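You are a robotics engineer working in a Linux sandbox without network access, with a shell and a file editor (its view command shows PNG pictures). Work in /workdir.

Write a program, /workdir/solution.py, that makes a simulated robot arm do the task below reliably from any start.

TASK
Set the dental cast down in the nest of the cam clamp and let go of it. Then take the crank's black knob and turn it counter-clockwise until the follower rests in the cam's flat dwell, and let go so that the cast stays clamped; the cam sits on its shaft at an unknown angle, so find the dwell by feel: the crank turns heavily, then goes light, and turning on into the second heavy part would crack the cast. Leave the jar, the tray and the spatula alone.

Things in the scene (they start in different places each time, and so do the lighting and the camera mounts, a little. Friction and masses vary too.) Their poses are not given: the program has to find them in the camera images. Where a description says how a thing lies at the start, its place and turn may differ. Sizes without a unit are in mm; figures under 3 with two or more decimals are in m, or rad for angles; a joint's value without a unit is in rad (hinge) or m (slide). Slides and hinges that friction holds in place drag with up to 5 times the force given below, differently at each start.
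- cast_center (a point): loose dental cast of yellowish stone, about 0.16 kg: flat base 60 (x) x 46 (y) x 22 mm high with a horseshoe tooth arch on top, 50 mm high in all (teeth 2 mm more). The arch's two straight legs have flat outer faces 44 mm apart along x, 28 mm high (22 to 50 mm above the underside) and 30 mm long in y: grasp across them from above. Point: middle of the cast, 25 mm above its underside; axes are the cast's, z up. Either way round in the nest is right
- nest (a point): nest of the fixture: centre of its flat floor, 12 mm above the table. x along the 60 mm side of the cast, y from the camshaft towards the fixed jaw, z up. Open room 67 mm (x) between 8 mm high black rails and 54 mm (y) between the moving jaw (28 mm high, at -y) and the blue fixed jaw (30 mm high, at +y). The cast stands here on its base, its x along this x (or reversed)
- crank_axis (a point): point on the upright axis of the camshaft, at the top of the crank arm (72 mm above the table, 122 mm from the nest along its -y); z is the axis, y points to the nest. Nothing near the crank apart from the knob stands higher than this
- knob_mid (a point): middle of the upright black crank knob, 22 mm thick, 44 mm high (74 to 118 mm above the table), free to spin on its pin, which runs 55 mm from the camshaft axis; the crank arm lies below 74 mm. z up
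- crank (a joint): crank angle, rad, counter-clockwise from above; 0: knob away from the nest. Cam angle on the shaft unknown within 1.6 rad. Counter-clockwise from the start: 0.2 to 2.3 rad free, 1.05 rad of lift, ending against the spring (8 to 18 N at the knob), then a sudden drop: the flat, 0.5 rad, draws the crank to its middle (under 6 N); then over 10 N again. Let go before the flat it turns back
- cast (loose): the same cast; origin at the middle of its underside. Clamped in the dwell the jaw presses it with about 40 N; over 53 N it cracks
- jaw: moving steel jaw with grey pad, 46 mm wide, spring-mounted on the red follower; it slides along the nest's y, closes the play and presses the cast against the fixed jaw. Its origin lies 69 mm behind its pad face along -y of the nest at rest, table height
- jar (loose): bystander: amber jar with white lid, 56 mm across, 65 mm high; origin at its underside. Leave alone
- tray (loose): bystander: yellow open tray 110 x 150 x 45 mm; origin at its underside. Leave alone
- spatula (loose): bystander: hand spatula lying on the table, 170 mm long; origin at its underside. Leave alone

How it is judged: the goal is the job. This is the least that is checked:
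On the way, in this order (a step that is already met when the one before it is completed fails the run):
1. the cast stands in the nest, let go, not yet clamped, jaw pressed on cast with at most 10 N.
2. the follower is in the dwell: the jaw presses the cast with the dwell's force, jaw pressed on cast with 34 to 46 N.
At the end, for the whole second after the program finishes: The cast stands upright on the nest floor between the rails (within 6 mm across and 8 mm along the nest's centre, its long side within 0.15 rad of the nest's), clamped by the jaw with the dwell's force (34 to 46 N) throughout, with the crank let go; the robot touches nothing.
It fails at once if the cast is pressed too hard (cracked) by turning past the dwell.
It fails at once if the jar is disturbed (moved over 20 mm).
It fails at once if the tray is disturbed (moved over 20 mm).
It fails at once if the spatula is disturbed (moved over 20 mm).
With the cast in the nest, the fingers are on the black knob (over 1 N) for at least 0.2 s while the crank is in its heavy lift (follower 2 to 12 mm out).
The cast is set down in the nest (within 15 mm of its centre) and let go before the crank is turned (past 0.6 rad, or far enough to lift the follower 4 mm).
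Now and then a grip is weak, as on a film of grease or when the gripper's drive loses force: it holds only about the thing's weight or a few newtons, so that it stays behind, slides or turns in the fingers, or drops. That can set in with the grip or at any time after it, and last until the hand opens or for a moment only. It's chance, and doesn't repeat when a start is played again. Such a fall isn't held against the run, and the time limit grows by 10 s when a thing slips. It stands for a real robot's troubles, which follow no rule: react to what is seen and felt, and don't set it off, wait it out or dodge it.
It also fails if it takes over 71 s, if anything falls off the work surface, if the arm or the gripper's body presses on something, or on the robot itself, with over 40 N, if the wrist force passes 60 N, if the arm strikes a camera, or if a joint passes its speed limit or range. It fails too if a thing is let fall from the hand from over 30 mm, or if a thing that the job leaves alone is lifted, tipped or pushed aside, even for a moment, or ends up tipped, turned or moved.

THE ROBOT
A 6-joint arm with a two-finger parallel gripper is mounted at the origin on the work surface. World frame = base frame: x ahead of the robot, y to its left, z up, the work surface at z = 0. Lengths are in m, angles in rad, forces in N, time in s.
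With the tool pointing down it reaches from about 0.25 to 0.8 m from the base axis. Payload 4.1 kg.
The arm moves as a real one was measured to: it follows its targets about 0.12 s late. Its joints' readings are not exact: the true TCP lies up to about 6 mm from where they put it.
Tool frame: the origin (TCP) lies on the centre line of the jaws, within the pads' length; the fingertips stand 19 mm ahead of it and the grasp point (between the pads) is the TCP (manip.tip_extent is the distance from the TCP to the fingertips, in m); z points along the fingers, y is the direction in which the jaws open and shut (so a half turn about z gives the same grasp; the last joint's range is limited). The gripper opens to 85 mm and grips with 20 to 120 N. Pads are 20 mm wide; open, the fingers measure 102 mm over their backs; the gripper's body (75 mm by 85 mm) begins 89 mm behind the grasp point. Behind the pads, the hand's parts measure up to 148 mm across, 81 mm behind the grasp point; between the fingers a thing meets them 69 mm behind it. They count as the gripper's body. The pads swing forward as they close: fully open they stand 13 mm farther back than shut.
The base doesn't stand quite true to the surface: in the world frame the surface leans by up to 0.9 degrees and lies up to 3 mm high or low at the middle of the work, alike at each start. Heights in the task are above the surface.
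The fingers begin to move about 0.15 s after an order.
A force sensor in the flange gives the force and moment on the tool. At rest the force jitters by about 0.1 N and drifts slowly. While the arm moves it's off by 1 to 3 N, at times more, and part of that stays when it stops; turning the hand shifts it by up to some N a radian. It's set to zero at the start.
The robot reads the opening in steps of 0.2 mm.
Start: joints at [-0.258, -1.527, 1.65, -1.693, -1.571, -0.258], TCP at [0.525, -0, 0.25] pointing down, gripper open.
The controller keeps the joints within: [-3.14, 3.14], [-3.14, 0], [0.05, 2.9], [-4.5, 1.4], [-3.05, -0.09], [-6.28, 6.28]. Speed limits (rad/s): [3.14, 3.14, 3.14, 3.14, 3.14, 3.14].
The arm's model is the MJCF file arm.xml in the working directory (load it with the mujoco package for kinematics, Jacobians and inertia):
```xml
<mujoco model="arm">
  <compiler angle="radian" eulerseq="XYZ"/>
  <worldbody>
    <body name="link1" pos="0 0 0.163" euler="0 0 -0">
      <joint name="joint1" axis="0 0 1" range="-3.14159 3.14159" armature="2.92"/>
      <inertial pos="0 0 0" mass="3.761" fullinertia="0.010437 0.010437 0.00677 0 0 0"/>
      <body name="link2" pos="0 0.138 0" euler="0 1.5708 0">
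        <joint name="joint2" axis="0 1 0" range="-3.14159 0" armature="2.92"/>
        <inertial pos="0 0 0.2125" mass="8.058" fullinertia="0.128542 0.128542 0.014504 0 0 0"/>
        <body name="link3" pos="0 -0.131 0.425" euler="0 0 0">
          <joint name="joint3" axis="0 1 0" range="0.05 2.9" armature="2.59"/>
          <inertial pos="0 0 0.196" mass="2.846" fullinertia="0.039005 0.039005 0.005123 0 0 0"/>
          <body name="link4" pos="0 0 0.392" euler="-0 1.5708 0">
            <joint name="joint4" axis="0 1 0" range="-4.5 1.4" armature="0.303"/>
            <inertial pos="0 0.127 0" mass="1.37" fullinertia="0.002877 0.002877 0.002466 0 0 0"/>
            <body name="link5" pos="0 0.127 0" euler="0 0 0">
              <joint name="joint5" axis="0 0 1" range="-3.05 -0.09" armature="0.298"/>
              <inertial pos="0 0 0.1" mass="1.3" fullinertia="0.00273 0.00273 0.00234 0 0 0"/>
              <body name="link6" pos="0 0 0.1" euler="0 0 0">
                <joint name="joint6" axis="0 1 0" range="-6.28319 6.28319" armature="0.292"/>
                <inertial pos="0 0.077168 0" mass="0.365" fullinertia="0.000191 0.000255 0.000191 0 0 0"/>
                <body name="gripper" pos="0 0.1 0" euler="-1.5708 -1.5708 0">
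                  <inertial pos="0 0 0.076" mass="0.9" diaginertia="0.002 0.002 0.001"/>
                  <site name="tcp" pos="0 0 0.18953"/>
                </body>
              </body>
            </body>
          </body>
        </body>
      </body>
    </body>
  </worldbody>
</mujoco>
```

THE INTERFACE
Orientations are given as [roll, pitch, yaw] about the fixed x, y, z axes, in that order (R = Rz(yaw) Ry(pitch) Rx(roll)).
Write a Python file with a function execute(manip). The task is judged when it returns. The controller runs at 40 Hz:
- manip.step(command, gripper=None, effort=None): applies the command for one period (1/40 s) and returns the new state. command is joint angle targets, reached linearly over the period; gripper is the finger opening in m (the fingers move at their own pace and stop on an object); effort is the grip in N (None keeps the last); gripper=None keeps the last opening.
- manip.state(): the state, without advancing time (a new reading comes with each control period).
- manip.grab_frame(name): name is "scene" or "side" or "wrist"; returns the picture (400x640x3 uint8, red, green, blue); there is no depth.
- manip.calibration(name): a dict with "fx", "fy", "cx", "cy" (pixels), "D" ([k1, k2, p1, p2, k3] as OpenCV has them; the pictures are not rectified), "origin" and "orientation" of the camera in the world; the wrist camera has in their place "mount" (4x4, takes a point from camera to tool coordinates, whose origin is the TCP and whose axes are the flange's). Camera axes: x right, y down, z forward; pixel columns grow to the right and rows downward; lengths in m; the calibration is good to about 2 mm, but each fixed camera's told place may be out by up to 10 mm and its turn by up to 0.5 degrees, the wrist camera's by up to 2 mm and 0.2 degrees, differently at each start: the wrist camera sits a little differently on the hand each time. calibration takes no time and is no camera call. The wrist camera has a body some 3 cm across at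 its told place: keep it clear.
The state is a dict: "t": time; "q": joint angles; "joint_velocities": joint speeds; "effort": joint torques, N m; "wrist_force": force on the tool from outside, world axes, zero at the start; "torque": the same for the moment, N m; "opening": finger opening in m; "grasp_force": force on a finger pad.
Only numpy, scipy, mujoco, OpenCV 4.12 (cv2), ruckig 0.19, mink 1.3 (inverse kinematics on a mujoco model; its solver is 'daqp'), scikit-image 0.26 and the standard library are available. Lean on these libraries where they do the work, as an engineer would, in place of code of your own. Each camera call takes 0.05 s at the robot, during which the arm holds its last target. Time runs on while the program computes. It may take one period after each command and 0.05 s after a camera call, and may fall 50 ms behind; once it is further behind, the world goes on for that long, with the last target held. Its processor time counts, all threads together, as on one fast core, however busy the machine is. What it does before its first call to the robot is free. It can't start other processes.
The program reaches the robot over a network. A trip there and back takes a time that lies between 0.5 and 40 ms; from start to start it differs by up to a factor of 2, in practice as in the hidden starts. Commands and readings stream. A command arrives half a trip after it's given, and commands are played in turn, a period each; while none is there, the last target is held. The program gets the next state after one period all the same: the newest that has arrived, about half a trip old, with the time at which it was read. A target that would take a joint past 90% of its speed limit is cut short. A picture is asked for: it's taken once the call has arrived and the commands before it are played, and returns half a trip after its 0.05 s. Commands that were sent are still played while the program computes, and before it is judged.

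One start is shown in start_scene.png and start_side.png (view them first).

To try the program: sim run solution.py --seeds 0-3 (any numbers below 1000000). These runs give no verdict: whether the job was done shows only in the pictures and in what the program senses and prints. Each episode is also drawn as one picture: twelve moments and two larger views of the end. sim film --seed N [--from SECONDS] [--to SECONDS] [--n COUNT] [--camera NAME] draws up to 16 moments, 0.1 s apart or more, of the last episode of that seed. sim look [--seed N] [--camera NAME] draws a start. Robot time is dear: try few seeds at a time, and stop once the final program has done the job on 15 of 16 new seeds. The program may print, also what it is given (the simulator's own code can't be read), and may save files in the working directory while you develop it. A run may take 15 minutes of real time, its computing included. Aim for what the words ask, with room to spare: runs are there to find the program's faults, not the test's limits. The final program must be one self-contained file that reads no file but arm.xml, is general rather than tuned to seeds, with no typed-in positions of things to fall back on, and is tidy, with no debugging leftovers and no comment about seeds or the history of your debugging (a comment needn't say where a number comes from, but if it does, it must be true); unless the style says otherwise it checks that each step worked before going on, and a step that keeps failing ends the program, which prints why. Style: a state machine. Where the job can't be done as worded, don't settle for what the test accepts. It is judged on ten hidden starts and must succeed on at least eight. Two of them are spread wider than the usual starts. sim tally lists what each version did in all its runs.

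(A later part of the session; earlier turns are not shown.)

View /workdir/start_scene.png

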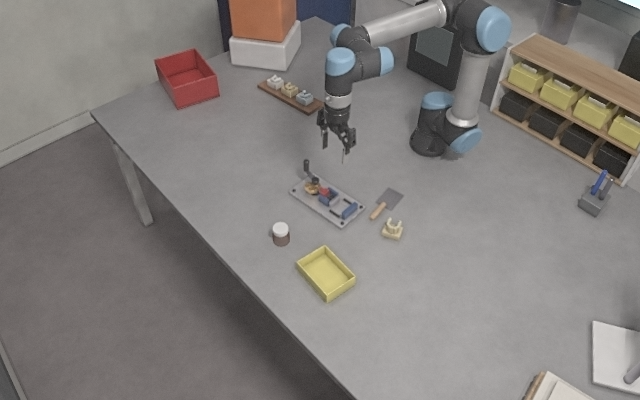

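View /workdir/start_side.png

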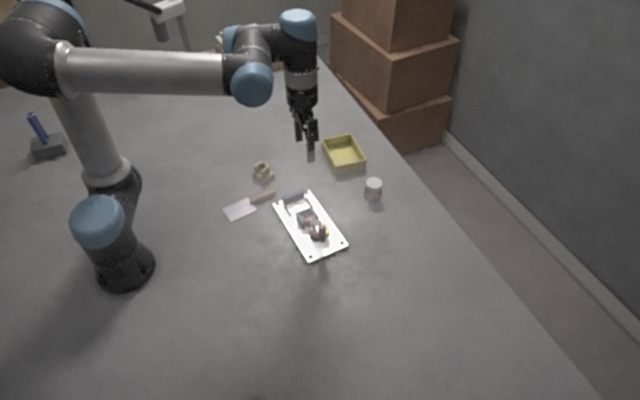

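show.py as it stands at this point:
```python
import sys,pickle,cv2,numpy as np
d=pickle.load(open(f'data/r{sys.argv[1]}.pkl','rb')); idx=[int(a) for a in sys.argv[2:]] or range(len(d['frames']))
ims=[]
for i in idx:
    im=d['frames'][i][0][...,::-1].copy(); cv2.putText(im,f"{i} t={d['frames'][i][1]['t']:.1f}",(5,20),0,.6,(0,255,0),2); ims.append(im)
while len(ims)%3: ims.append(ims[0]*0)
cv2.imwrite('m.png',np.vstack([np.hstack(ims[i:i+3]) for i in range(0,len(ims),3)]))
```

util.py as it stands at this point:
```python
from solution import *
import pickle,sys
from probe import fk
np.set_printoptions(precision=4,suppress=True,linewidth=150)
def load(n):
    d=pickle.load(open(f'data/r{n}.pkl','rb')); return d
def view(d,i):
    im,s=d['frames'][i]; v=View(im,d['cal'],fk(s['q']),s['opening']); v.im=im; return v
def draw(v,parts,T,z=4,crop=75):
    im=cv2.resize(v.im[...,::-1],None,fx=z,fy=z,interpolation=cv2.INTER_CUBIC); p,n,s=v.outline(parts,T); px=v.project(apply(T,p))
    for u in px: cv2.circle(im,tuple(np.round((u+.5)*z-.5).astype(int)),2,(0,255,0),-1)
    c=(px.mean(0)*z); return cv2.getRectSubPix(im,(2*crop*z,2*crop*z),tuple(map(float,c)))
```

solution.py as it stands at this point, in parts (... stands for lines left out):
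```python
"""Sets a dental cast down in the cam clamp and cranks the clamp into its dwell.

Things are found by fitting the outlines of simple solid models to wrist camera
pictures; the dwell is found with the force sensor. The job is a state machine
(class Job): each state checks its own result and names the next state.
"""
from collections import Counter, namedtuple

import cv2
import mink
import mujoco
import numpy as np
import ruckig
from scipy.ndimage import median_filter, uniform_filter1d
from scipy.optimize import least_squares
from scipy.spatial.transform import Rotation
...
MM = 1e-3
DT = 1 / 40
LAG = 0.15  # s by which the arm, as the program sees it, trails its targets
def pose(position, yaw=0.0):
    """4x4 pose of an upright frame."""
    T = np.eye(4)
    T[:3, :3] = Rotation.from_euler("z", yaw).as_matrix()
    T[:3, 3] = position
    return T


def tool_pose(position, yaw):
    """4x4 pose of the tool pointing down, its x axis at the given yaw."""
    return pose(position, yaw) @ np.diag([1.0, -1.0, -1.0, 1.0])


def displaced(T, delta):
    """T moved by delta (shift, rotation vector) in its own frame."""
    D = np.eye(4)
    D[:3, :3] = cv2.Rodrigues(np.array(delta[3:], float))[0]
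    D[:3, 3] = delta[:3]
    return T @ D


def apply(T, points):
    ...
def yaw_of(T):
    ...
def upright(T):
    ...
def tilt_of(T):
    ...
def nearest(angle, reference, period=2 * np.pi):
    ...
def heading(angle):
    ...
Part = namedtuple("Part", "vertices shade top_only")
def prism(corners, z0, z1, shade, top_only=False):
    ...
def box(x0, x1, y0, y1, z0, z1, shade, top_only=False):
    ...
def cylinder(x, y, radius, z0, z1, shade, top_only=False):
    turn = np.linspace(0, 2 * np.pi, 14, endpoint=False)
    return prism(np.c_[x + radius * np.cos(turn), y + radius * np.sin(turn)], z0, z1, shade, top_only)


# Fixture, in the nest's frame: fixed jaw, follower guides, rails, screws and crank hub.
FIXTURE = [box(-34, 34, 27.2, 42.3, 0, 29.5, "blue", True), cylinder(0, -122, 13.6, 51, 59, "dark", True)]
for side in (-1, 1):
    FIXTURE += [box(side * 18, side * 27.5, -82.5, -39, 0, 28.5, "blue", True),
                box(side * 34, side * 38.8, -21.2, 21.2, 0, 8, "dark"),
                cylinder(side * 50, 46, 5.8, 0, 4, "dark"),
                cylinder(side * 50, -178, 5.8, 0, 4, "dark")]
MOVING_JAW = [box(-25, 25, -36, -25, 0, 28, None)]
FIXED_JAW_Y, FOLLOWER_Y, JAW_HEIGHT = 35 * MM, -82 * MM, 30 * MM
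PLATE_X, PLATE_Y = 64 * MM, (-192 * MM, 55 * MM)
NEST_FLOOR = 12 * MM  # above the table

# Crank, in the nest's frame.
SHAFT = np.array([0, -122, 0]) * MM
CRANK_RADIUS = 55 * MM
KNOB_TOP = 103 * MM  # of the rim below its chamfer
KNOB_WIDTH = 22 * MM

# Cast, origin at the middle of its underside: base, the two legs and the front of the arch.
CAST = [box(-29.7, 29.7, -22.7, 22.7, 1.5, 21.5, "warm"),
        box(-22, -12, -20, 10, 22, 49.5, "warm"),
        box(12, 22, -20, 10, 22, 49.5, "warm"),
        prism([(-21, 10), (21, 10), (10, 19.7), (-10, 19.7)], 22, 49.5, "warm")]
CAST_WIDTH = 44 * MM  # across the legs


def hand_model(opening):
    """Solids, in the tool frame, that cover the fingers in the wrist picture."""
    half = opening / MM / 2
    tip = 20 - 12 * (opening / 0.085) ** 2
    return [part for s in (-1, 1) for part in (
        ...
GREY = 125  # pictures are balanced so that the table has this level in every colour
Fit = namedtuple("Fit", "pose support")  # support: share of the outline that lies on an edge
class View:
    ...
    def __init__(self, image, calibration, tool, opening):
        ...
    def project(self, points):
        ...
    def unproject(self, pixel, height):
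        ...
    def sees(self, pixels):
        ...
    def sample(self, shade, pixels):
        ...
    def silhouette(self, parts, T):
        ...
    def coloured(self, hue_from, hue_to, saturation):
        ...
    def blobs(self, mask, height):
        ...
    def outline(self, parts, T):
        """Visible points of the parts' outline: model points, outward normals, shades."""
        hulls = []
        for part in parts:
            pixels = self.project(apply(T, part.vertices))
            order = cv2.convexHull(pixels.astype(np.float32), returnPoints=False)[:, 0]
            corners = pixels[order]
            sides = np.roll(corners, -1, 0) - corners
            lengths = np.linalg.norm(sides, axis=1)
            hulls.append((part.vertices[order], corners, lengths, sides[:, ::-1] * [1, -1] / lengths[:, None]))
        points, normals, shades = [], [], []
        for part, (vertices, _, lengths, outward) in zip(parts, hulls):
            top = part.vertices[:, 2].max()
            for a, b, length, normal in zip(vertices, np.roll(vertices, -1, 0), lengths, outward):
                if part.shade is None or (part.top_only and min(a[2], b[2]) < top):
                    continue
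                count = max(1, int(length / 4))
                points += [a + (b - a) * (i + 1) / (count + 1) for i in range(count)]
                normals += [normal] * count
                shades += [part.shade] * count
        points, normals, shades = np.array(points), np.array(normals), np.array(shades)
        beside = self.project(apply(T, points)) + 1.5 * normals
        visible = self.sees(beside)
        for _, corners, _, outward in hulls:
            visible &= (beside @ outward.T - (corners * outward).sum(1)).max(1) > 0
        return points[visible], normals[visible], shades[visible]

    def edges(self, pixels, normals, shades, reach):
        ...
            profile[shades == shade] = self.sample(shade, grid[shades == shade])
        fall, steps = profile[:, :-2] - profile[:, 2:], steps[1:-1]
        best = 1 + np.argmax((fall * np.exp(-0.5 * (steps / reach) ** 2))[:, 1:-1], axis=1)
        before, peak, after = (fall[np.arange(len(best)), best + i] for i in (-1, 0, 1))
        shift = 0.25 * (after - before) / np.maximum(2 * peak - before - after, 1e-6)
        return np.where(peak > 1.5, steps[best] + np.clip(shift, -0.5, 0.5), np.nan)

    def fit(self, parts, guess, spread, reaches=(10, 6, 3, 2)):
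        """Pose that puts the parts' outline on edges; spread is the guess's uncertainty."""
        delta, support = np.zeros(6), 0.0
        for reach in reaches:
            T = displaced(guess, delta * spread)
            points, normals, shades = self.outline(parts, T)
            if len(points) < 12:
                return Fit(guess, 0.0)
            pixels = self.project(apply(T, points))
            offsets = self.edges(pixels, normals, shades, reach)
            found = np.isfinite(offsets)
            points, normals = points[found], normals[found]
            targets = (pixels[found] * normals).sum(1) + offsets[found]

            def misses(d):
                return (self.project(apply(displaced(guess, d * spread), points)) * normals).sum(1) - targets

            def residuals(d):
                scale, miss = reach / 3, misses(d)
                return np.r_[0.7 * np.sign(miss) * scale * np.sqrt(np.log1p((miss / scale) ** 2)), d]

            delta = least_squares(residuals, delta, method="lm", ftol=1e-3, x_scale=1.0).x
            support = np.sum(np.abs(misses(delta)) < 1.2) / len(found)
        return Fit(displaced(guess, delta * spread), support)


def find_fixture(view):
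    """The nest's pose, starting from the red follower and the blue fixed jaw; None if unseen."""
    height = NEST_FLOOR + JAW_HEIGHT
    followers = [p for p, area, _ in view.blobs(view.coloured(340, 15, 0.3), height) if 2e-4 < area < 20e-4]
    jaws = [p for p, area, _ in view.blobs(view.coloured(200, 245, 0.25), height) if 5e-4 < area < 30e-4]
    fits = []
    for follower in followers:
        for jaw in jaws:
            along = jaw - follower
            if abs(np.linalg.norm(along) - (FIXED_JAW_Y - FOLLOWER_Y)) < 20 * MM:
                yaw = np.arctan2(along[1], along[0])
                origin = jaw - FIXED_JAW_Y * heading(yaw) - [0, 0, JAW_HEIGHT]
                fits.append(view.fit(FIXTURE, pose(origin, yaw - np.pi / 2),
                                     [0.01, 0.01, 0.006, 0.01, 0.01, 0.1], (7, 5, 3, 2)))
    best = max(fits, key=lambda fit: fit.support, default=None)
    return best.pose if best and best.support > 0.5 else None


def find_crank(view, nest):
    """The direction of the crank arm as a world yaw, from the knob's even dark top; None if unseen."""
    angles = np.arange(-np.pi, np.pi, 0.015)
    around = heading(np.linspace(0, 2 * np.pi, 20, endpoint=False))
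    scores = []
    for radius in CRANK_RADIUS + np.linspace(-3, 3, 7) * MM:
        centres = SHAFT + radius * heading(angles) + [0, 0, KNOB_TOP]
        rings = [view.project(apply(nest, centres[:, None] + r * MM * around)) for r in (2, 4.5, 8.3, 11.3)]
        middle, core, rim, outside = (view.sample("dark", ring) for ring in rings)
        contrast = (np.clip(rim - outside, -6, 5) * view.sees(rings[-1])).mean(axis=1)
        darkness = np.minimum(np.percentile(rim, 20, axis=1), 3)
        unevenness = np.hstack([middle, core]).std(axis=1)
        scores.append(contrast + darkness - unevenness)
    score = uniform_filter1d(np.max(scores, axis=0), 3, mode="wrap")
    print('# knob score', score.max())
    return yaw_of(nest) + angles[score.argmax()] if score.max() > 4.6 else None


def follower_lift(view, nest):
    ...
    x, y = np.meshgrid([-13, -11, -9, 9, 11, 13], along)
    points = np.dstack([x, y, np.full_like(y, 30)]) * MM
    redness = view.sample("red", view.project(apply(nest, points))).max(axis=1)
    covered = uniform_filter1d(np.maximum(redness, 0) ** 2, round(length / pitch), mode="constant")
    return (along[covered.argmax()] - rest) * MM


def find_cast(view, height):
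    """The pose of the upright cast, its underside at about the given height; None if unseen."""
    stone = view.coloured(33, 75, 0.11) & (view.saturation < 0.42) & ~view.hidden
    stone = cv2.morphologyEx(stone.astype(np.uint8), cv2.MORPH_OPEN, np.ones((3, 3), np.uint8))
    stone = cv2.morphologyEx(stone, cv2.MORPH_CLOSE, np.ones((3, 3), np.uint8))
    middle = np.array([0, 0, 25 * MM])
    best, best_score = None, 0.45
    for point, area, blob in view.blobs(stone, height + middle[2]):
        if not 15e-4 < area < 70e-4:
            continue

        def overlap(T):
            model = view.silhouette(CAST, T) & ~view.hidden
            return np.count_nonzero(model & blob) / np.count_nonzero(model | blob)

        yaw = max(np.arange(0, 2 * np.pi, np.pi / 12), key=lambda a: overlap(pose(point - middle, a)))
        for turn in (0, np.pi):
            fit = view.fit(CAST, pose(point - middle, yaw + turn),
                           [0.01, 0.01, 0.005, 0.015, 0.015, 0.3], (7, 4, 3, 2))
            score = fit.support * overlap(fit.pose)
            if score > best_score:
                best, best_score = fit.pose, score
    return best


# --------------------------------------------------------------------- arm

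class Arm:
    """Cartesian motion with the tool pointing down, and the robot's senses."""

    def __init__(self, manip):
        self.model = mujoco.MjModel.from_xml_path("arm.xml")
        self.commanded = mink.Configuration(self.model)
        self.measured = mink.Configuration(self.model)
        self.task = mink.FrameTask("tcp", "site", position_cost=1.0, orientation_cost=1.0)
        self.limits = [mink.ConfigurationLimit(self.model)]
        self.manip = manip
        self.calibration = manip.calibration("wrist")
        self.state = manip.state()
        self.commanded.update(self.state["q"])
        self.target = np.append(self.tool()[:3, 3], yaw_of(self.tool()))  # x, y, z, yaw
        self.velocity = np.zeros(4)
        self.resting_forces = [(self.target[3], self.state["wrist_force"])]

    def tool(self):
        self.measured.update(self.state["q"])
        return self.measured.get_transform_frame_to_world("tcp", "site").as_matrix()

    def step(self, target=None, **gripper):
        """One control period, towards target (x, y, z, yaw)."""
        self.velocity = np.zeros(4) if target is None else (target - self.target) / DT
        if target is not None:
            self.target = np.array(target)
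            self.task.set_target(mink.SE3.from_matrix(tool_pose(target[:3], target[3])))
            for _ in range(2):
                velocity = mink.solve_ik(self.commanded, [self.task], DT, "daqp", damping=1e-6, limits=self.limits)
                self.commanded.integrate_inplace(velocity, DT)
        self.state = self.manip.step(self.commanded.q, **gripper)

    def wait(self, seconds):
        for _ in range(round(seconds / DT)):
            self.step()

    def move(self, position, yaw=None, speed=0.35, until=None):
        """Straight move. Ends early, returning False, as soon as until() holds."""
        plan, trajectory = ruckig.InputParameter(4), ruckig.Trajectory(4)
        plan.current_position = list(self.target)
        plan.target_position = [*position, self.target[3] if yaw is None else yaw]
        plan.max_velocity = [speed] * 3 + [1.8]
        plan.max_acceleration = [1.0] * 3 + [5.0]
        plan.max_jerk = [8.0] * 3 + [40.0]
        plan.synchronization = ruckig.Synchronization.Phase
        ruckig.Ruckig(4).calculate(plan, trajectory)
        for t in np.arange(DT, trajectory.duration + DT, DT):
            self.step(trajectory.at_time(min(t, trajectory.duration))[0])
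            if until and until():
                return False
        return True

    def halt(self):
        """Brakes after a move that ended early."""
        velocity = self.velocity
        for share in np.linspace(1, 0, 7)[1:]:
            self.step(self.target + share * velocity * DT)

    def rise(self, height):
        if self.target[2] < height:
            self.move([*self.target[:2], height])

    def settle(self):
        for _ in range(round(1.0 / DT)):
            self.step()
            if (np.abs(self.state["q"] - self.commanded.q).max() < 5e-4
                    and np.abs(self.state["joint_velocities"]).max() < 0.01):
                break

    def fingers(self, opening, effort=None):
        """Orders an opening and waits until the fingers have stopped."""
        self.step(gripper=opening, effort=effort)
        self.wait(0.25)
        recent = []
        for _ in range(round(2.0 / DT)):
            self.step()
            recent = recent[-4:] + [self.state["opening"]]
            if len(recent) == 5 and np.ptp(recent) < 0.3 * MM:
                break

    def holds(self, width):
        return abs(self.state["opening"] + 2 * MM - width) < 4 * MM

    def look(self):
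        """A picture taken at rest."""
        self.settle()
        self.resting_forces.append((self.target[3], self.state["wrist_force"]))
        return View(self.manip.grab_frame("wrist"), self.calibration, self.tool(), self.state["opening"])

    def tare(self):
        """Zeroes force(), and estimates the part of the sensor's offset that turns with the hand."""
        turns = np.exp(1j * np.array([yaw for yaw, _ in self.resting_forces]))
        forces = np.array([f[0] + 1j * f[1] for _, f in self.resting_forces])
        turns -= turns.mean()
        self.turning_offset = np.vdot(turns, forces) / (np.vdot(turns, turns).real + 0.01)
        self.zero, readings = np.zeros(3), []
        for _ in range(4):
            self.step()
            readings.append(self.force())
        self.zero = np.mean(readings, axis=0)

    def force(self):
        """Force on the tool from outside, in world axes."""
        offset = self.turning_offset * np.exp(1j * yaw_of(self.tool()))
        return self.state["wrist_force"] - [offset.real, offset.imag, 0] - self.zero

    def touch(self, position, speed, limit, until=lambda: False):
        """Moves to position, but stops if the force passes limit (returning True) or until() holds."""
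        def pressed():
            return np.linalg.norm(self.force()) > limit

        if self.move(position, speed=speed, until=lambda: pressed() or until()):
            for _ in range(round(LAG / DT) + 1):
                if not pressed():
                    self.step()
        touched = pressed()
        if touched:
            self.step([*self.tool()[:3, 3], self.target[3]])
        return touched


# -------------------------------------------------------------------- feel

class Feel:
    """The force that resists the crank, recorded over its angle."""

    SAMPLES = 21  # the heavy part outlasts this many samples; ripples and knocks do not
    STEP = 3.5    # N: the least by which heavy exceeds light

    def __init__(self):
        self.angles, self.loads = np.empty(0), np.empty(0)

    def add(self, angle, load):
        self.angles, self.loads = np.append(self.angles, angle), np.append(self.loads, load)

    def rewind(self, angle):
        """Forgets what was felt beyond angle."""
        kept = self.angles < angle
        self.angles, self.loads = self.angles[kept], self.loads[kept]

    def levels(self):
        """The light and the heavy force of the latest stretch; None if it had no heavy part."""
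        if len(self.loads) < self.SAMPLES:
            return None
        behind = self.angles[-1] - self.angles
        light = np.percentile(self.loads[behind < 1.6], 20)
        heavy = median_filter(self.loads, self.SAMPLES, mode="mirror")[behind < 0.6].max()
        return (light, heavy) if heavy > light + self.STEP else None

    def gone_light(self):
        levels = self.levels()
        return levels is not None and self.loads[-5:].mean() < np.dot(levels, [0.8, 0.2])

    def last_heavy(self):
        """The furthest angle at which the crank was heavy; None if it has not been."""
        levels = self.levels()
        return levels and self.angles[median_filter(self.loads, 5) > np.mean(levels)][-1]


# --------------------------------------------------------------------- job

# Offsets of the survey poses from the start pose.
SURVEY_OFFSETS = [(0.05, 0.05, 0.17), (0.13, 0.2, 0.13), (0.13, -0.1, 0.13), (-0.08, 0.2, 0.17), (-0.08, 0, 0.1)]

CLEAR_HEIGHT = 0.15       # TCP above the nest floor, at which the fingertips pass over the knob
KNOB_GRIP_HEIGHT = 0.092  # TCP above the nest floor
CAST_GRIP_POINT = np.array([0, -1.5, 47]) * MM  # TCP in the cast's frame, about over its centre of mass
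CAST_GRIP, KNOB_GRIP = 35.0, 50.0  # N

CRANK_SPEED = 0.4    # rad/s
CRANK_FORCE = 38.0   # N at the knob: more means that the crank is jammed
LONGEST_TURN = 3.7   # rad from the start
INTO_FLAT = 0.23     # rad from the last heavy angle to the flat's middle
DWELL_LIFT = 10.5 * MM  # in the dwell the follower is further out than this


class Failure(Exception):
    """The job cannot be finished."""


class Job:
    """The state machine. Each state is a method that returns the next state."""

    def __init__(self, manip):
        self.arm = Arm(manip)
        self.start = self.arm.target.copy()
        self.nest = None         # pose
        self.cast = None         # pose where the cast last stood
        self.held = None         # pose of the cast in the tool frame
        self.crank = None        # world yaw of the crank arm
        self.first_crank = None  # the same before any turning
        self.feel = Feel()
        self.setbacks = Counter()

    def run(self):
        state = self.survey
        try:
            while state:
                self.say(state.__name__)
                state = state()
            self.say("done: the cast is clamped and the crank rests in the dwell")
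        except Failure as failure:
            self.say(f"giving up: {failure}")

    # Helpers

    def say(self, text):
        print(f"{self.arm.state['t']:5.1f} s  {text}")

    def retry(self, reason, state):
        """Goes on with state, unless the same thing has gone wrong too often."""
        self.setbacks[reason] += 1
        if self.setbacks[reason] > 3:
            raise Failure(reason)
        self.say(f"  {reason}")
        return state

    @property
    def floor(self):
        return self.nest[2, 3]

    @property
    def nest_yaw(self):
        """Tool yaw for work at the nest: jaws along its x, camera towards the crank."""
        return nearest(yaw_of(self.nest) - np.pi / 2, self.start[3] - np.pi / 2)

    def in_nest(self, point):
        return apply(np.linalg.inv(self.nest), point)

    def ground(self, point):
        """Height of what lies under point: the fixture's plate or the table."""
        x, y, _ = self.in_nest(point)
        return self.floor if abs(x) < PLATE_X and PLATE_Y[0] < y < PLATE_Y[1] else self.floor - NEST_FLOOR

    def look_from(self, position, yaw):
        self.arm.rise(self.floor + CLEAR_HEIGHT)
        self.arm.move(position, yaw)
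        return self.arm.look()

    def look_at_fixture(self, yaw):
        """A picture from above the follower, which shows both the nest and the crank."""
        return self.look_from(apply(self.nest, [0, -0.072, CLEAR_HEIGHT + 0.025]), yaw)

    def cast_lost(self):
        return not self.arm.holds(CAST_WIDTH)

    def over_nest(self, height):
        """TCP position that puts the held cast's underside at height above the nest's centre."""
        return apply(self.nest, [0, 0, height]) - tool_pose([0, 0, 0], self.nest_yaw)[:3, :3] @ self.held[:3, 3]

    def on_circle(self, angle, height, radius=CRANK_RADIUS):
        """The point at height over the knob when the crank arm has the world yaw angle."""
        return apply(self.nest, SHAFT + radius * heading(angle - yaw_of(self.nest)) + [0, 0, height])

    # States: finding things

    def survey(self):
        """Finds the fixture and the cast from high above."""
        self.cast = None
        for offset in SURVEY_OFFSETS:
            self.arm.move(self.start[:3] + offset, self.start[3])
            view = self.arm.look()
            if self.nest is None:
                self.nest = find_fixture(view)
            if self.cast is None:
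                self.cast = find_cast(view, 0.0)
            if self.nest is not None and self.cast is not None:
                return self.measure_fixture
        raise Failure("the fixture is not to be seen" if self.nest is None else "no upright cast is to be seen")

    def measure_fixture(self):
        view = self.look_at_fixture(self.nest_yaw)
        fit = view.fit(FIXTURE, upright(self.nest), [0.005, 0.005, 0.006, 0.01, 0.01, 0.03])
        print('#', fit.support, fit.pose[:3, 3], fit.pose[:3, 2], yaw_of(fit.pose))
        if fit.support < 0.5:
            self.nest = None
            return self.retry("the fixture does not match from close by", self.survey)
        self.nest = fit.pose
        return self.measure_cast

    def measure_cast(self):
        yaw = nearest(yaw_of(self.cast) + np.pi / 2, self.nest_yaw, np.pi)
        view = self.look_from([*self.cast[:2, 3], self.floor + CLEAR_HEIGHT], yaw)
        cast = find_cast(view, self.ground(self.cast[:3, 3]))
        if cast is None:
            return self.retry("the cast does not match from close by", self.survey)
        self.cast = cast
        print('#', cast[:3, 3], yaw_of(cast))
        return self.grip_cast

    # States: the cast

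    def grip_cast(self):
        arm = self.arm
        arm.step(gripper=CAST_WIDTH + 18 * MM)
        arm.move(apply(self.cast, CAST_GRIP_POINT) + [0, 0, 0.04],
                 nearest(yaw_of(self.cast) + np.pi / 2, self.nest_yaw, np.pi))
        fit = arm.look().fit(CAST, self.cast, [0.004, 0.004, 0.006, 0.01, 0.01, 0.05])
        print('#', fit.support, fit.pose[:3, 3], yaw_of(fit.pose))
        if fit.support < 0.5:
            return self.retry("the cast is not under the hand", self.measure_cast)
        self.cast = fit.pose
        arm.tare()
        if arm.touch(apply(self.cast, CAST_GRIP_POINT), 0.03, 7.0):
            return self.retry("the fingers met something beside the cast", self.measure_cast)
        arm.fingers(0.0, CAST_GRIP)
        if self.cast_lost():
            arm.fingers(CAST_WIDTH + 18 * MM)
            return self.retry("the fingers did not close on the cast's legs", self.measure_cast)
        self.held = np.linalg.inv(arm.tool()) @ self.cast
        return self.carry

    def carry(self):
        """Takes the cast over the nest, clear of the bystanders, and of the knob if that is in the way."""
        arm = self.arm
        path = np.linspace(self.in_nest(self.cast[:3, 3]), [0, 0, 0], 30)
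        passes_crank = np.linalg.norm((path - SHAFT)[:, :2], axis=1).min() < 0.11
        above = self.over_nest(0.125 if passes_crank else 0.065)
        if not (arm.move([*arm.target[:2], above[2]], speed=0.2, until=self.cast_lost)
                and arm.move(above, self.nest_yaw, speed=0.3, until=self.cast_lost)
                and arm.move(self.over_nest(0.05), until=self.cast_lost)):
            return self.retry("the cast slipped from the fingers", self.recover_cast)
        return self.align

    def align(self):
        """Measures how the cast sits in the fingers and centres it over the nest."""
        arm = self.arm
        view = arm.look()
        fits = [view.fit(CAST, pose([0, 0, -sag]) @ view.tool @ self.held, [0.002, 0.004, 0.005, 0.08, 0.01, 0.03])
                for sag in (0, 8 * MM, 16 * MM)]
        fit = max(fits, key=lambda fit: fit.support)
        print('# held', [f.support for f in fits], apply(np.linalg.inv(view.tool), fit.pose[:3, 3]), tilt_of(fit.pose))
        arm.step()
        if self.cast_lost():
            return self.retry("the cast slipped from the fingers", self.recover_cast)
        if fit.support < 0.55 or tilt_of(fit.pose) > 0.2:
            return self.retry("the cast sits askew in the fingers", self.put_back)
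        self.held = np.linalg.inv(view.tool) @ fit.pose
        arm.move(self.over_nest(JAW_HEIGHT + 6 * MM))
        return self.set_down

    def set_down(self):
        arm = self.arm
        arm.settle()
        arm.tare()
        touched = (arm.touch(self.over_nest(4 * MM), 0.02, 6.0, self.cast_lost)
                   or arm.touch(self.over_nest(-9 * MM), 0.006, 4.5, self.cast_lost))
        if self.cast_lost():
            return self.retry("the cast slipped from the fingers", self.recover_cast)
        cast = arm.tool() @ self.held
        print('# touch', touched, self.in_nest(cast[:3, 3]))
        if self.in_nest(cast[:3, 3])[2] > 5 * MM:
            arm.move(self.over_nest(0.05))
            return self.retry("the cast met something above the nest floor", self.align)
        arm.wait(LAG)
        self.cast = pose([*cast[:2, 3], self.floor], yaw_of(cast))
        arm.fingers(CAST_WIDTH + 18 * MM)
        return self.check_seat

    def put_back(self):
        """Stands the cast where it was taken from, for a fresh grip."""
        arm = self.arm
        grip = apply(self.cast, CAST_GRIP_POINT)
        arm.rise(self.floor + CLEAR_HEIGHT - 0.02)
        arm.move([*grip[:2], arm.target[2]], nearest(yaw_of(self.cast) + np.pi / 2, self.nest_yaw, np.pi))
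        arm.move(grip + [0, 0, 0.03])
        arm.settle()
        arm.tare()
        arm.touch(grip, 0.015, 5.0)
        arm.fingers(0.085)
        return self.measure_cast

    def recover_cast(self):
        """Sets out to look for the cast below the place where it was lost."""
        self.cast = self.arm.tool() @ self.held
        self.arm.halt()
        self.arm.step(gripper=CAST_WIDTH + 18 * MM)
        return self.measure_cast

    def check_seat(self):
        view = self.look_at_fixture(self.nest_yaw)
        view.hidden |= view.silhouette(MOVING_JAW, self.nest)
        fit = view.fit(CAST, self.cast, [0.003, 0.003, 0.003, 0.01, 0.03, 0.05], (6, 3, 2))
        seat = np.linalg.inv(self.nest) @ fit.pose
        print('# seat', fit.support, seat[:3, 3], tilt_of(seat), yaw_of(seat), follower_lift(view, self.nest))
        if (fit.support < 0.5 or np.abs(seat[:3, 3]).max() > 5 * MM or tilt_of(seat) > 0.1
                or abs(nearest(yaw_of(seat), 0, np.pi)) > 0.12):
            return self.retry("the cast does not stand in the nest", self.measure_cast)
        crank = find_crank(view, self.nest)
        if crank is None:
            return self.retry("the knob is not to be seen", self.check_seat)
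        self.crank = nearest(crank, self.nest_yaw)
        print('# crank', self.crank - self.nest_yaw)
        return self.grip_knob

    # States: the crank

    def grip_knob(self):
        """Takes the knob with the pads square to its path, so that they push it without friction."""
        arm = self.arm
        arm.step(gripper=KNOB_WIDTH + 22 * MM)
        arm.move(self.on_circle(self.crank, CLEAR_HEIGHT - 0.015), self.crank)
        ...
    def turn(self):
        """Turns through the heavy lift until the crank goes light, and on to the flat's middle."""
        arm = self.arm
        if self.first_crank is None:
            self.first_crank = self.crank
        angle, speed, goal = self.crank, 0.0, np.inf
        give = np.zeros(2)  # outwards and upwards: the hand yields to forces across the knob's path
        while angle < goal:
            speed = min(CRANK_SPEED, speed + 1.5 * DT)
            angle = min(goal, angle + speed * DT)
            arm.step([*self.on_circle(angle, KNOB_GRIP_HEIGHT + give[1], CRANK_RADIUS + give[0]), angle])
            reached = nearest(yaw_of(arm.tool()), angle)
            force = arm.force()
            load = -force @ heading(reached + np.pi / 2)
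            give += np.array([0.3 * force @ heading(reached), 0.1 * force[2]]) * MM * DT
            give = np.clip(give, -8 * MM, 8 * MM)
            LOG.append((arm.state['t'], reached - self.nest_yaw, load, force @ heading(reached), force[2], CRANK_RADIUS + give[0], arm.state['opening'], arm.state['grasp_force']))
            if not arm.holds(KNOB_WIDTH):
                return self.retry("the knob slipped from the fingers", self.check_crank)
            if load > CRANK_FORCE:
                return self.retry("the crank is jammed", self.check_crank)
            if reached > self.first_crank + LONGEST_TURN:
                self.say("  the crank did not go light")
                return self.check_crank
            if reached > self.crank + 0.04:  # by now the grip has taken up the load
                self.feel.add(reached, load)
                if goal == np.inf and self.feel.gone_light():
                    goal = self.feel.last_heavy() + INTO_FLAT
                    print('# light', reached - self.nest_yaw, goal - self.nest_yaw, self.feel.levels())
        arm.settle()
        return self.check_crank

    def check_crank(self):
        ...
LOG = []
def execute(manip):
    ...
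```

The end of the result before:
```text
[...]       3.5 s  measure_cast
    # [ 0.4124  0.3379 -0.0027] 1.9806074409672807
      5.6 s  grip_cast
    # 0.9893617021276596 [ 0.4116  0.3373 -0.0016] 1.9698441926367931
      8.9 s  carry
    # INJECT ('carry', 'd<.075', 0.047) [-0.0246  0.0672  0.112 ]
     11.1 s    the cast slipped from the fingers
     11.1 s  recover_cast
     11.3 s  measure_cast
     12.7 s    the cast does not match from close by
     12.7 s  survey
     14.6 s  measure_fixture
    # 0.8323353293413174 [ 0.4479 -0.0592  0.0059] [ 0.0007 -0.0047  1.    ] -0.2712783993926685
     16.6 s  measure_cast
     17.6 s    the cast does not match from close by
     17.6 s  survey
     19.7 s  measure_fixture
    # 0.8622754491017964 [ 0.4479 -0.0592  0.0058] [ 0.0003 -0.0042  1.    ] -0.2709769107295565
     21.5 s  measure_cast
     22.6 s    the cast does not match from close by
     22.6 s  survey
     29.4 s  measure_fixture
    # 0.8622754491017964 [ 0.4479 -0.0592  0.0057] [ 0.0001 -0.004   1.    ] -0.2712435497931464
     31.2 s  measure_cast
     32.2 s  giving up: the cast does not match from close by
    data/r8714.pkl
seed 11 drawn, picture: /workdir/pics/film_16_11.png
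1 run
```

```bash
cd /workdir; python show.py 8714 4 5 6
```

View /workdir/m.png

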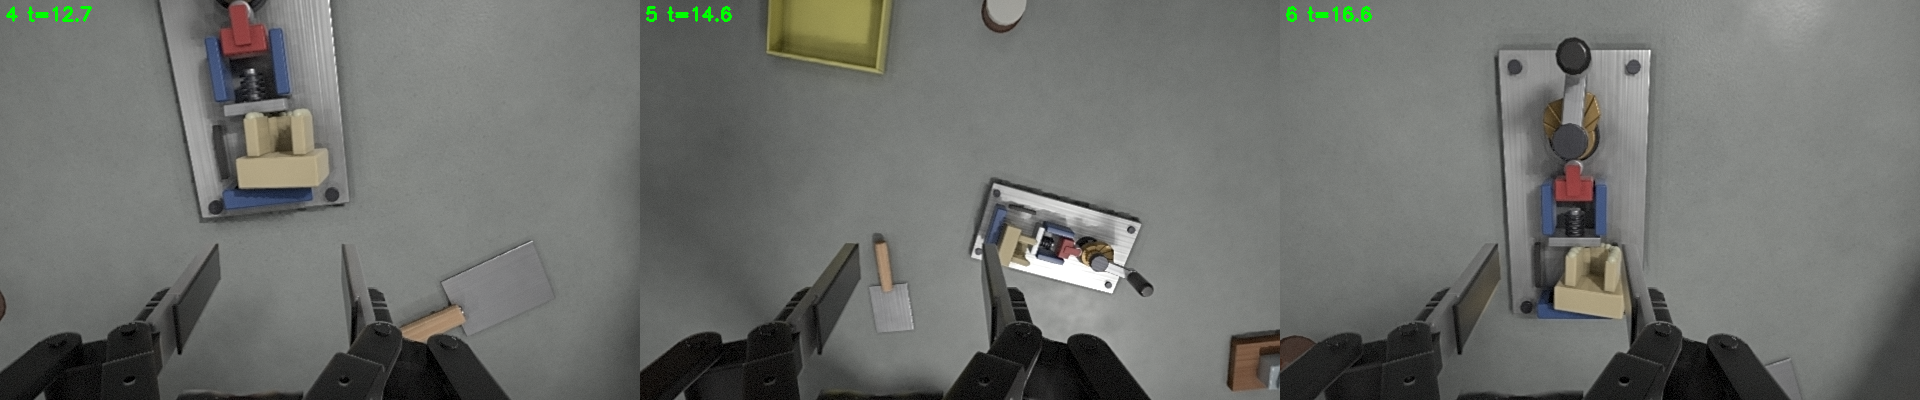

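```bash
cd /workdir; cp solution.py v1.py; python - <<'E'
import re
s=open('solution.py').read()
def rep(a,b):
    global s
    assert s.count(a)==1,(a,s.count(a)); s=s.replace(a,b)
def between(a,b,new):
    global s
    i=s.index(a); j=s.index(b,i); s=s[:i]+new+s[j:]
between('def tool_pose','def displaced','''def tool_pose(position, yaw, lean=0.0):
    """4x4 pose of the tool pointing down, its x axis at yaw; lean tips the hand away from its camera."""
    T = pose(position)
    T[:3, :3] = Rotation.from_euler("xyz", [np.pi, -lean, yaw]).as_matrix()
    return T


''')
between('    def fit(self','def find_fixture','''    def matches(self, parts, T, reach):
        """Outline points with their normals, and where along those the picture's edges lie (or nan)."""
        points, normals, shades = self.outline(parts, T)
        pixels = self.project(apply(T, points))
        return points, normals, (pixels * normals).sum(1) + self.edges(pixels, normals, shades, reach)

    def overlap(self, parts, T, blob):
        """Intersection over union of the parts' silhouette and blob."""
        model = self.silhouette(parts, T) & ~self.hidden
        return np.count_nonzero(model & blob) / np.count_nonzero(model | blob)


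def fit_outline(views, parts, guess, spread, reaches=(10, 6, 3, 2)):
    """The pose that puts the parts' outline on edges.

    spread is the guess's uncertainty (shift, rotation) in its own frame; reaches are
    the distances in pixels over which edges are sought in each round.
    """
    delta, support = np.zeros(6), 0.0
    for reach in reaches:
        matches = [view.matches(parts, displaced(guess, delta * spread), reach) for view in views]
        if min(len(points) for points, _, _ in matches) < 12:
            return Fit(guess, 0.0)

        def misses(d):
            T = displaced(guess, d * spread)
            return np.concatenate([(view.project(apply(T, points)) * normals).sum(1) - edges
                                   for view, (points, normals, edges) in zip(views, matches)])

        def residuals(d):  # Cauchy loss on the misses, quadratic loss on leaving the guess
            scale, miss = reach / 3, np.nan_to_num(misses(d))
            return np.r_[0.7 * np.sign(miss) * scale * np.sqrt(np.log1p((miss / scale) ** 2)), d]

        delta = least_squares(residuals, delta, method="lm", ftol=1e-3, x_scale=1.0).x
        support = np.mean(np.abs(misses(delta)) < 1.2)
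    return Fit(displaced(guess, delta * spread), support)


''')
rep('points, normals, shades = np.array(points), np.array(normals), np.array(shades)','points, normals, shades = np.array(points), np.array(normals), np.array(shades)')
between('def find_cast','# --------------------------------------------------------------------- arm','''def stone_blobs(view, height):
    """Patches with the cast's colour and size, as (world point at height, mask)."""
    stone = view.coloured(33, 75, 0.11) & (view.saturation < 0.42) & ~view.hidden
    for operation in (cv2.MORPH_OPEN, cv2.MORPH_CLOSE):
        stone = cv2.morphologyEx(stone.astype(np.uint8), operation, np.ones((3, 3), np.uint8))
    return [(point, blob) for point, area, blob in view.blobs(stone, height) if 15e-4 < area < 70e-4]


def find_cast(view, height):
    """The pose of the upright cast, its underside at about the given height; None if unseen."""
    best, best_score = None, 0.45
    for point, blob in stone_blobs(view, height + CAST_MIDDLE[2]):
        origin = point - CAST_MIDDLE
        yaw = max(np.arange(0, 2 * np.pi, np.pi / 12), key=lambda a: view.overlap(CAST, pose(origin, a), blob))
        for turn in (0, np.pi):
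            fit = fit_outline([view], CAST, pose(origin, yaw + turn),
                              [0.01, 0.01, 0.005, 0.015, 0.015, 0.3], (7, 4, 3, 2))
            score = fit.support * view.overlap(CAST, fit.pose, blob)
            if score > best_score:
                best, best_score = fit.pose, score
    return best


def nearest_stone(view, point):
    """The stone blob nearest to point, or None."""
    return min(stone_blobs(view, point[2]), key=lambda blob: np.linalg.norm(blob[0] - point), default=None)


def find_fallen_cast(views, near):
    """The pose of the cast near a point, however it lies, from two views; None if unseen."""
    found = [nearest_stone(view, near) for view in views]
    if any(blob is None for blob in found):
        return None
    eyes = [view.camera[:3, 3] for view in views]
    rays = [point - eye for (point, _), eye in zip(found, eyes)]
    along = np.linalg.lstsq(np.c_[rays[0], -rays[1]], eyes[1] - eyes[0], rcond=None)[0]
    middle = eyes[0] + along[0] * rays[0]

    def overlap(T):
        return np.mean([view.overlap(CAST, T, blob) for view, (_, blob) in zip(views, found)])

    guesses = []
    for up in filter(any, product((-1, 0, 1), repeat=3)):
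        T = np.eye(4)
        T[:3, :3] = Rotation.align_vectors([[0, 0, 1]], [up])[0].as_matrix()
        T[:3, 3] = -T[:3, :3] @ CAST_MIDDLE
        guesses += [pose(middle, yaw) @ T for yaw in np.arange(0, 2 * np.pi, np.pi / 8)]
    fits = [fit_outline(views, CAST, T, [0.01] * 3 + [0.3] * 3, (10, 7, 4, 2))
            for T in sorted(guesses, key=overlap)[-12:]]
    best = max(fits, key=lambda fit: fit.support * overlap(fit.pose))
    print('# fallen', sorted((round(f.support * overlap(f.pose), 2), round(tilt_of(f.pose), 2)) for f in fits)[-5:], best.pose[:3, 3])
    return best.pose if best.support * overlap(best.pose) > 0.5 else None


''')
rep('from collections import Counter, namedtuple\n','from collections import Counter, namedtuple\nfrom itertools import product\n')
rep('CAST_WIDTH = 44 * MM  # across the legs\n','CAST_MIDDLE = np.array([0, 0, 23]) * MM  # about the middle of its silhouette\nCAST_WIDTH = 44 * MM  # across the legs\nCAST_BASE = np.array([60, 46, 22]) * MM\n')
rep('''view.fit(FIXTURE, pose(origin, yaw - np.pi / 2),
                                     [0.01''','''fit_outline([view], FIXTURE, pose(origin, yaw - np.pi / 2),
                                        [0.01''')
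s=s.replace('view.fit(','fit_outline([view], ').replace('arm.look().fit(','fit_outline([arm.look()], ')
# arm: fifth coordinate
rep('np.append(self.tool()[:3, 3], yaw_of(self.tool()))  # x, y, z, yaw','np.array([*self.tool()[:3, 3], yaw_of(self.tool()), 0.0])  # x, y, z, yaw, lean')
s=s.replace('np.zeros(4)','np.zeros(5)')
rep('towards target (x, y, z, yaw)','towards target (x, y, z, yaw, lean)')
rep('tool_pose(target[:3], target[3])','tool_pose(target[:3], *target[3:])')
rep('def move(self, position, yaw=None, speed','def move(self, position, yaw=None, lean=None, speed')
rep('ruckig.InputParameter(4), ruckig.Trajectory(4)','ruckig.InputParameter(5), ruckig.Trajectory(5)'); rep('Ruckig(4)','Ruckig(5)')
rep('''self.target[3] if yaw is None else yaw]''','''self.target[3] if yaw is None else yaw,
                                self.target[4] if lean is None else lean]''')
rep('+ [1.8]','+ [1.8, 0.8]'); rep('+ [5.0]','+ [5.0, 2.5]'); rep('+ [40.0]','+ [40.0, 20.0]')
rep('[*self.tool()[:3, 3], self.target[3]]','[*self.tool()[:3, 3], *self.target[3:]]')
rep('CRANK_RADIUS + give[0]), angle])','CRANK_RADIUS + give[0]), angle, 0.0])')
rep('"""Cartesian motion with the tool pointing down, and','"""Cartesian motion, and')
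rep('''        self.arm.move(position, yaw)
''','''        self.arm.move(position, yaw, lean=0.0)
''')
rep('np.array([0, -1.5, 47])','np.array([0, -1.5, 48])')
rep('''
CRANK_SPEED''','''CAST_ROOM = 18 * MM       # by which the fingers open wider than the cast
MOST_LEAN = 0.9           # rad; the hand still clears the table, and a cast on its side then falls upright

CRANK_SPEED''')
s=s.replace('CAST_WIDTH + 18 * MM','CAST_WIDTH + CAST_ROOM')
rep('''        self.held = None ''','''        self.free_spot = None    # where the cast first stood
        self.held = None ''')
rep('''        self.cast = cast
        print('#', cast''','''        self.cast = cast
        if self.free_spot is None:
            self.free_spot = cast[:3, 3]
        print('#', cast''')
rep('''        if cast is None:
            return self.retry("the cast does not match from close by", self.survey)
''','''        if cast is None:
            return self.retry("the cast does not match from close by",
                              self.survey if self.held is None else self.recover_cast)
''')
s=s.replace('return self.retry("the cast slipped from the fingers", self.recover_cast)','return self.dropped')
rep('''            return self.retry("the cast sits askew in the fingers", self.put_back)''','''            return self.retry("the cast sits askew in the fingers", self.stand_up)''')
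between('    def put_back','    def check_seat','')
rep('"the cast does not stand in the nest", self.measure_cast','"the cast does not stand in the nest", self.recover_cast')
rep('''    # States: the crank
''','''    # States: after a slip

    def dropped(self):
        self.cast = self.arm.tool() @ self.held
        self.arm.halt()
        return self.retry("the cast slipped from the fingers", self.recover_cast)

    def recover_cast(self):
        """Finds out where and how the cast lies, near where it was last known to be."""
        arm = self.arm
        arm.step(gripper=0.085)
        near = np.array([*self.cast[:2, 3], self.floor + CAST_MIDDLE[2]])
        yaw, height = arm.target[3], self.floor + CLEAR_HEIGHT
        behind, aside = -0.04 * heading(yaw), 0.07 * heading(yaw + np.pi / 2)
        stone = nearest_stone(self.look_from([*(near + behind)[:2], height + 0.06], yaw), near)
        if stone is None:
            return self.retry("the fallen cast is not in sight", self.survey)
        views = [self.look_from([*(stone[0] + behind + side * aside)[:2], height], yaw) for side in (-1, 1)]
        cast = find_fallen_cast(views, stone[0])
        if cast is None:
            arm.move(arm.target[:3], nearest(yaw + np.pi / 2, self.nest_yaw))
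            return self.retry("the fallen cast's pose is unclear", self.recover_cast)
        self.cast = cast
        return self.grip_cast if tilt_of(cast) < 0.15 else self.grip_fallen_cast

    def grip_fallen_cast(self):
        """Takes a leaning cast by its legs, and one that lies on its side or its teeth by its base."""
        arm, axes = self.arm, self.cast[:3, :3]
        if tilt_of(self.cast) < 0.6:
            across, width = 0, CAST_WIDTH
            grip = apply(self.cast, CAST_GRIP_POINT - [0, 0, 12 * MM]) + [0, 0, 15 * MM]
        else:
            across = np.argmin(np.abs(axes[2, :2]))
            width = CAST_BASE[across]
            grip = apply(self.cast, [0, 0, CAST_BASE[2] / 2]) + [0, 0, 12 * MM]
        yaw = np.arctan2(axes[1, across], axes[0, across]) + np.pi / 2
        if heading(yaw) @ axes[:, 2] < 0:  # the camera goes to the side that the teeth point to
            yaw += np.pi
        arm.step(gripper=width + CAST_ROOM)
        arm.move([*grip[:2], arm.target[2]], nearest(yaw, self.nest_yaw))
        arm.move(grip + [0, 0, 0.055])
        arm.settle()
        arm.tare()
        if arm.touch(grip, 0.025, 6.0) and arm.target[2] > grip[2] + 12 * MM:
            return self.retry("the fingers met something beside the fallen cast", self.recover_cast)
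        arm.move(arm.target[:3] + [0, 0, 3 * MM])
        arm.fingers(0.0, CAST_GRIP)
        if not arm.holds(width):
            arm.fingers(width + CAST_ROOM)
            return self.retry("the fingers did not close on the fallen cast", self.recover_cast)
        self.held = np.linalg.inv(arm.tool()) @ self.cast
        return self.stand_up

    def stand_up(self):
        """Sets the held cast down where it first stood, as nearly upright as the hand can lean."""
        arm = self.arm
        width = arm.state["opening"]
        up = self.held[:3, 2]
        lean = np.clip(np.arctan2(up[0], -up[2]), 0, MOST_LEAN)
        yaw = np.arctan2(*self.free_spot[1::-1]) + np.pi / 2  # the hand leans across the arm's plane,
        if heading(yaw) @ (self.nest[:3, 3] - self.free_spot) < 0:  # away from the fixture
            yaw += np.pi
        turned = tool_pose([0, 0, 0], yaw, lean) @ self.held
        lowest = min(apply(turned, part.vertices)[:, 2].min() for part in CAST)
        landing = self.free_spot - [*apply(turned, CAST_MIDDLE)[:2], lowest]

        def lost():
            return arm.state["opening"] < width - 5 * MM

        if not (arm.move([*arm.target[:2], self.floor + CLEAR_HEIGHT], speed=0.2, until=lost)
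                and arm.move([*landing[:2], arm.target[2]], nearest(yaw, self.nest_yaw), until=lost)
                and arm.move(landing + [0, 0, 0.03], lean=lean, until=lost)):
            return self.dropped
        arm.settle()
        arm.tare()
        arm.touch(landing - [0, 0, 0.012], 0.015, 5.0, lost)
        arm.fingers(width + CAST_ROOM + 4 * MM)
        self.cast = pose(self.free_spot)
        arm.rise(self.floor + CLEAR_HEIGHT)
        return self.recover_cast

    # States: the crank
''')
open('solution.py','w').write(s)
E
cat > t6.py <<'E'
from util import *
import time
d=load(8714); vs=[view(d,4),view(d,6)]
t=time.time(); T=find_fallen_cast(vs,np.array([.45,-.06,.03])); print(time.time()-t,T)
cv2.imwrite('m.png',np.hstack([draw(v,CAST,T) for v in vs]))
E
python t6.py
```

View /workdir/m.png

```text
# fallen [(np.float64(0.62), np.float64(1.45)), (np.float64(0.62), np.float64(1.58)), (np.float64(0.78), np.float64(1.48)), (np.float64(0.8), np.float64(1.54)), (np.float64(0.8), np.float64(1.54))] [ 0.4404 -0.0292  0.0324]
1.036790370941162 [[-0.9291 -0.1811 -0.3225  0.4404]
 [ 0.3221  0.0321 -0.9461 -0.0292]
 [ 0.1817 -0.9829  0.0285  0.0324]
 [ 0.      0.      0.      1.    ]]
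```

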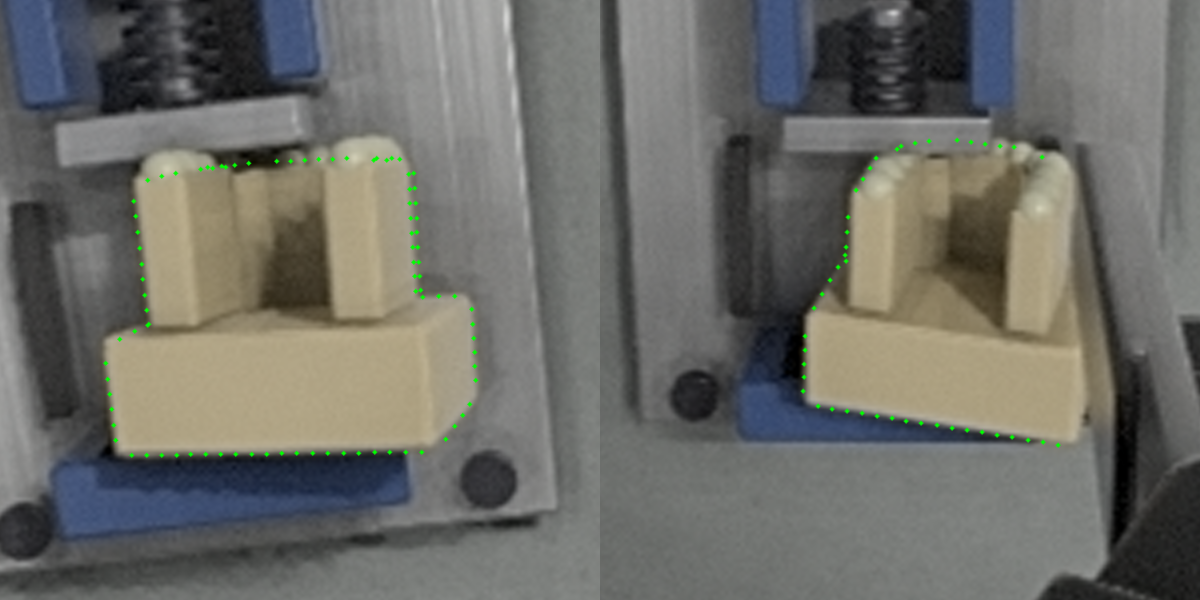

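```bash
cd /workdir; python - <<'E'
s=open('solution.py').read()
def rep(a,b):
    global s
    assert s.count(a)==1,(a,s.count(a)); s=s.replace(a,b)
rep('''        return self.grip_cast if tilt_of(cast) < 0.15 else self.grip_fallen_cast
''','''        if tilt_of(cast) < 0.15:
            return self.grip_cast
        return self.retry("the cast does not stand upright", self.grip_fallen_cast)
''')
rep('''        if arm.touch(grip, 0.025, 6.0) and arm.target[2] > grip[2] + 12 * MM:
            return self.retry("the fingers met something beside the fallen cast", self.recover_cast)
        arm.move(arm.target[:3] + [0, 0, 3 * MM])
''','''        if arm.touch(grip, 0.025, 6.0):
            if arm.target[2] > grip[2] + 10 * MM:
                return self.retry("the fingers met something beside the fallen cast", self.recover_cast)
            arm.move(arm.target[:3] + [0, 0, 6 * MM])  # the pads swing forward as they close
''')
rep('''        self.cast = pose(self.free_spot)
        arm.rise(self.floor + CLEAR_HEIGHT)
        return self.recover_cast
''','''        self.cast = pose(self.free_spot, yaw + np.pi / 2)
        return self.measure_cast
''')
open('solution.py','w').write(s)
E
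f(){ python mkdev.py "$2"; sim run dev.py --seeds $1 | sed 's/np.float64//g' | grep -v 'knob score'; }
f 11 "[('carry','d<.075',.047),('turn','len(F.loads)>30 and F.loads[-30:-2].min()>10 and L<8',.04)]"
```

```text
seed 11: ran (56.85 s, 1.49 s of it while the program computed)
  peaks (forces smoothed over 0.04 s; joint_speed as a share of its limit): {'wrist_N': 22.88, 'joint_speed': 0.48}
  printed:
      0.0 s  survey
      1.2 s  measure_fixture
    # 0.8736263736263736 [ 0.4478 -0.0593  0.0057] [ 0.0003 -0.0067  1.    ] -0.2710331933373117
      3.9 s  measure_cast
    # [ 0.4124  0.338  -0.0028] 1.9742055499714681
      6.1 s  grip_cast
    # 0.9891304347826086 [ 0.412   0.3373 -0.0026] 1.9738511236045861
      9.4 s  carry
    # INJECT ('carry', 'd<.075', 0.047) [-0.0245  0.0673  0.113 ]
     11.6 s  dropped
     11.8 s    the cast slipped from the fingers
     11.8 s  recover_cast
    # fallen [((0.62), (1.57)), ((0.64), (1.9)), ((0.73), (1.52)), ((0.81), (1.51)), ((0.86), (1.56))] [ 0.4387 -0.0293  0.0335]
     15.5 s    the cast does not stand upright
     15.5 s  grip_fallen_cast
     20.8 s  stand_up
     28.1 s  measure_cast
    # [ 0.4007  0.3522 -0.0033] -2.600496725758253
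     30.8 s  grip_cast
    # 0.9777777777777777 [ 0.4007  0.352  -0.0023] -2.5994701618605993
     34.1 s  carry
     37.0 s  align
    # held [(0.9861111111111112), (1.0), (0.9722222222222222)] [0.0009 0.0014 0.0501] 0.005268685158378384
     37.7 s  set_down
    # touch True [ 0.     -0.     -0.0015]
     41.6 s  check_seat
    # seat 0.9629629629629629 [-0.0009 -0.001   0.0017] 0.007122216255986692 3.1346046486303965 -0.00075
    # crank -0.10079632679488437
     43.3 s  grip_knob
    # crank -0.1157963267948845 -1.9576258469270926
     46.7 s  turn
    # INJECT ('turn', 'len(F.loads)>30 and F.loads[-30:-2].min()>10 and L<8', 0.04) [ 0.0335 -0.0776  0.0919]
    # light 2.4550683739337633 2.6345096043264995 ((5.808037771222794), (21.187352445533268))
     53.6 s    the knob slipped from the fingers
     53.6 s  check_crank
    # crank 2.6757896861639106 2.4045096043264995 lift 0.0135
     55.4 s  done: the cast is clamped and the crank rests in the dwell
    data/r8714.pkl
seed 11 drawn, picture: /workdir/pics/film_17_11.png
1 run
```

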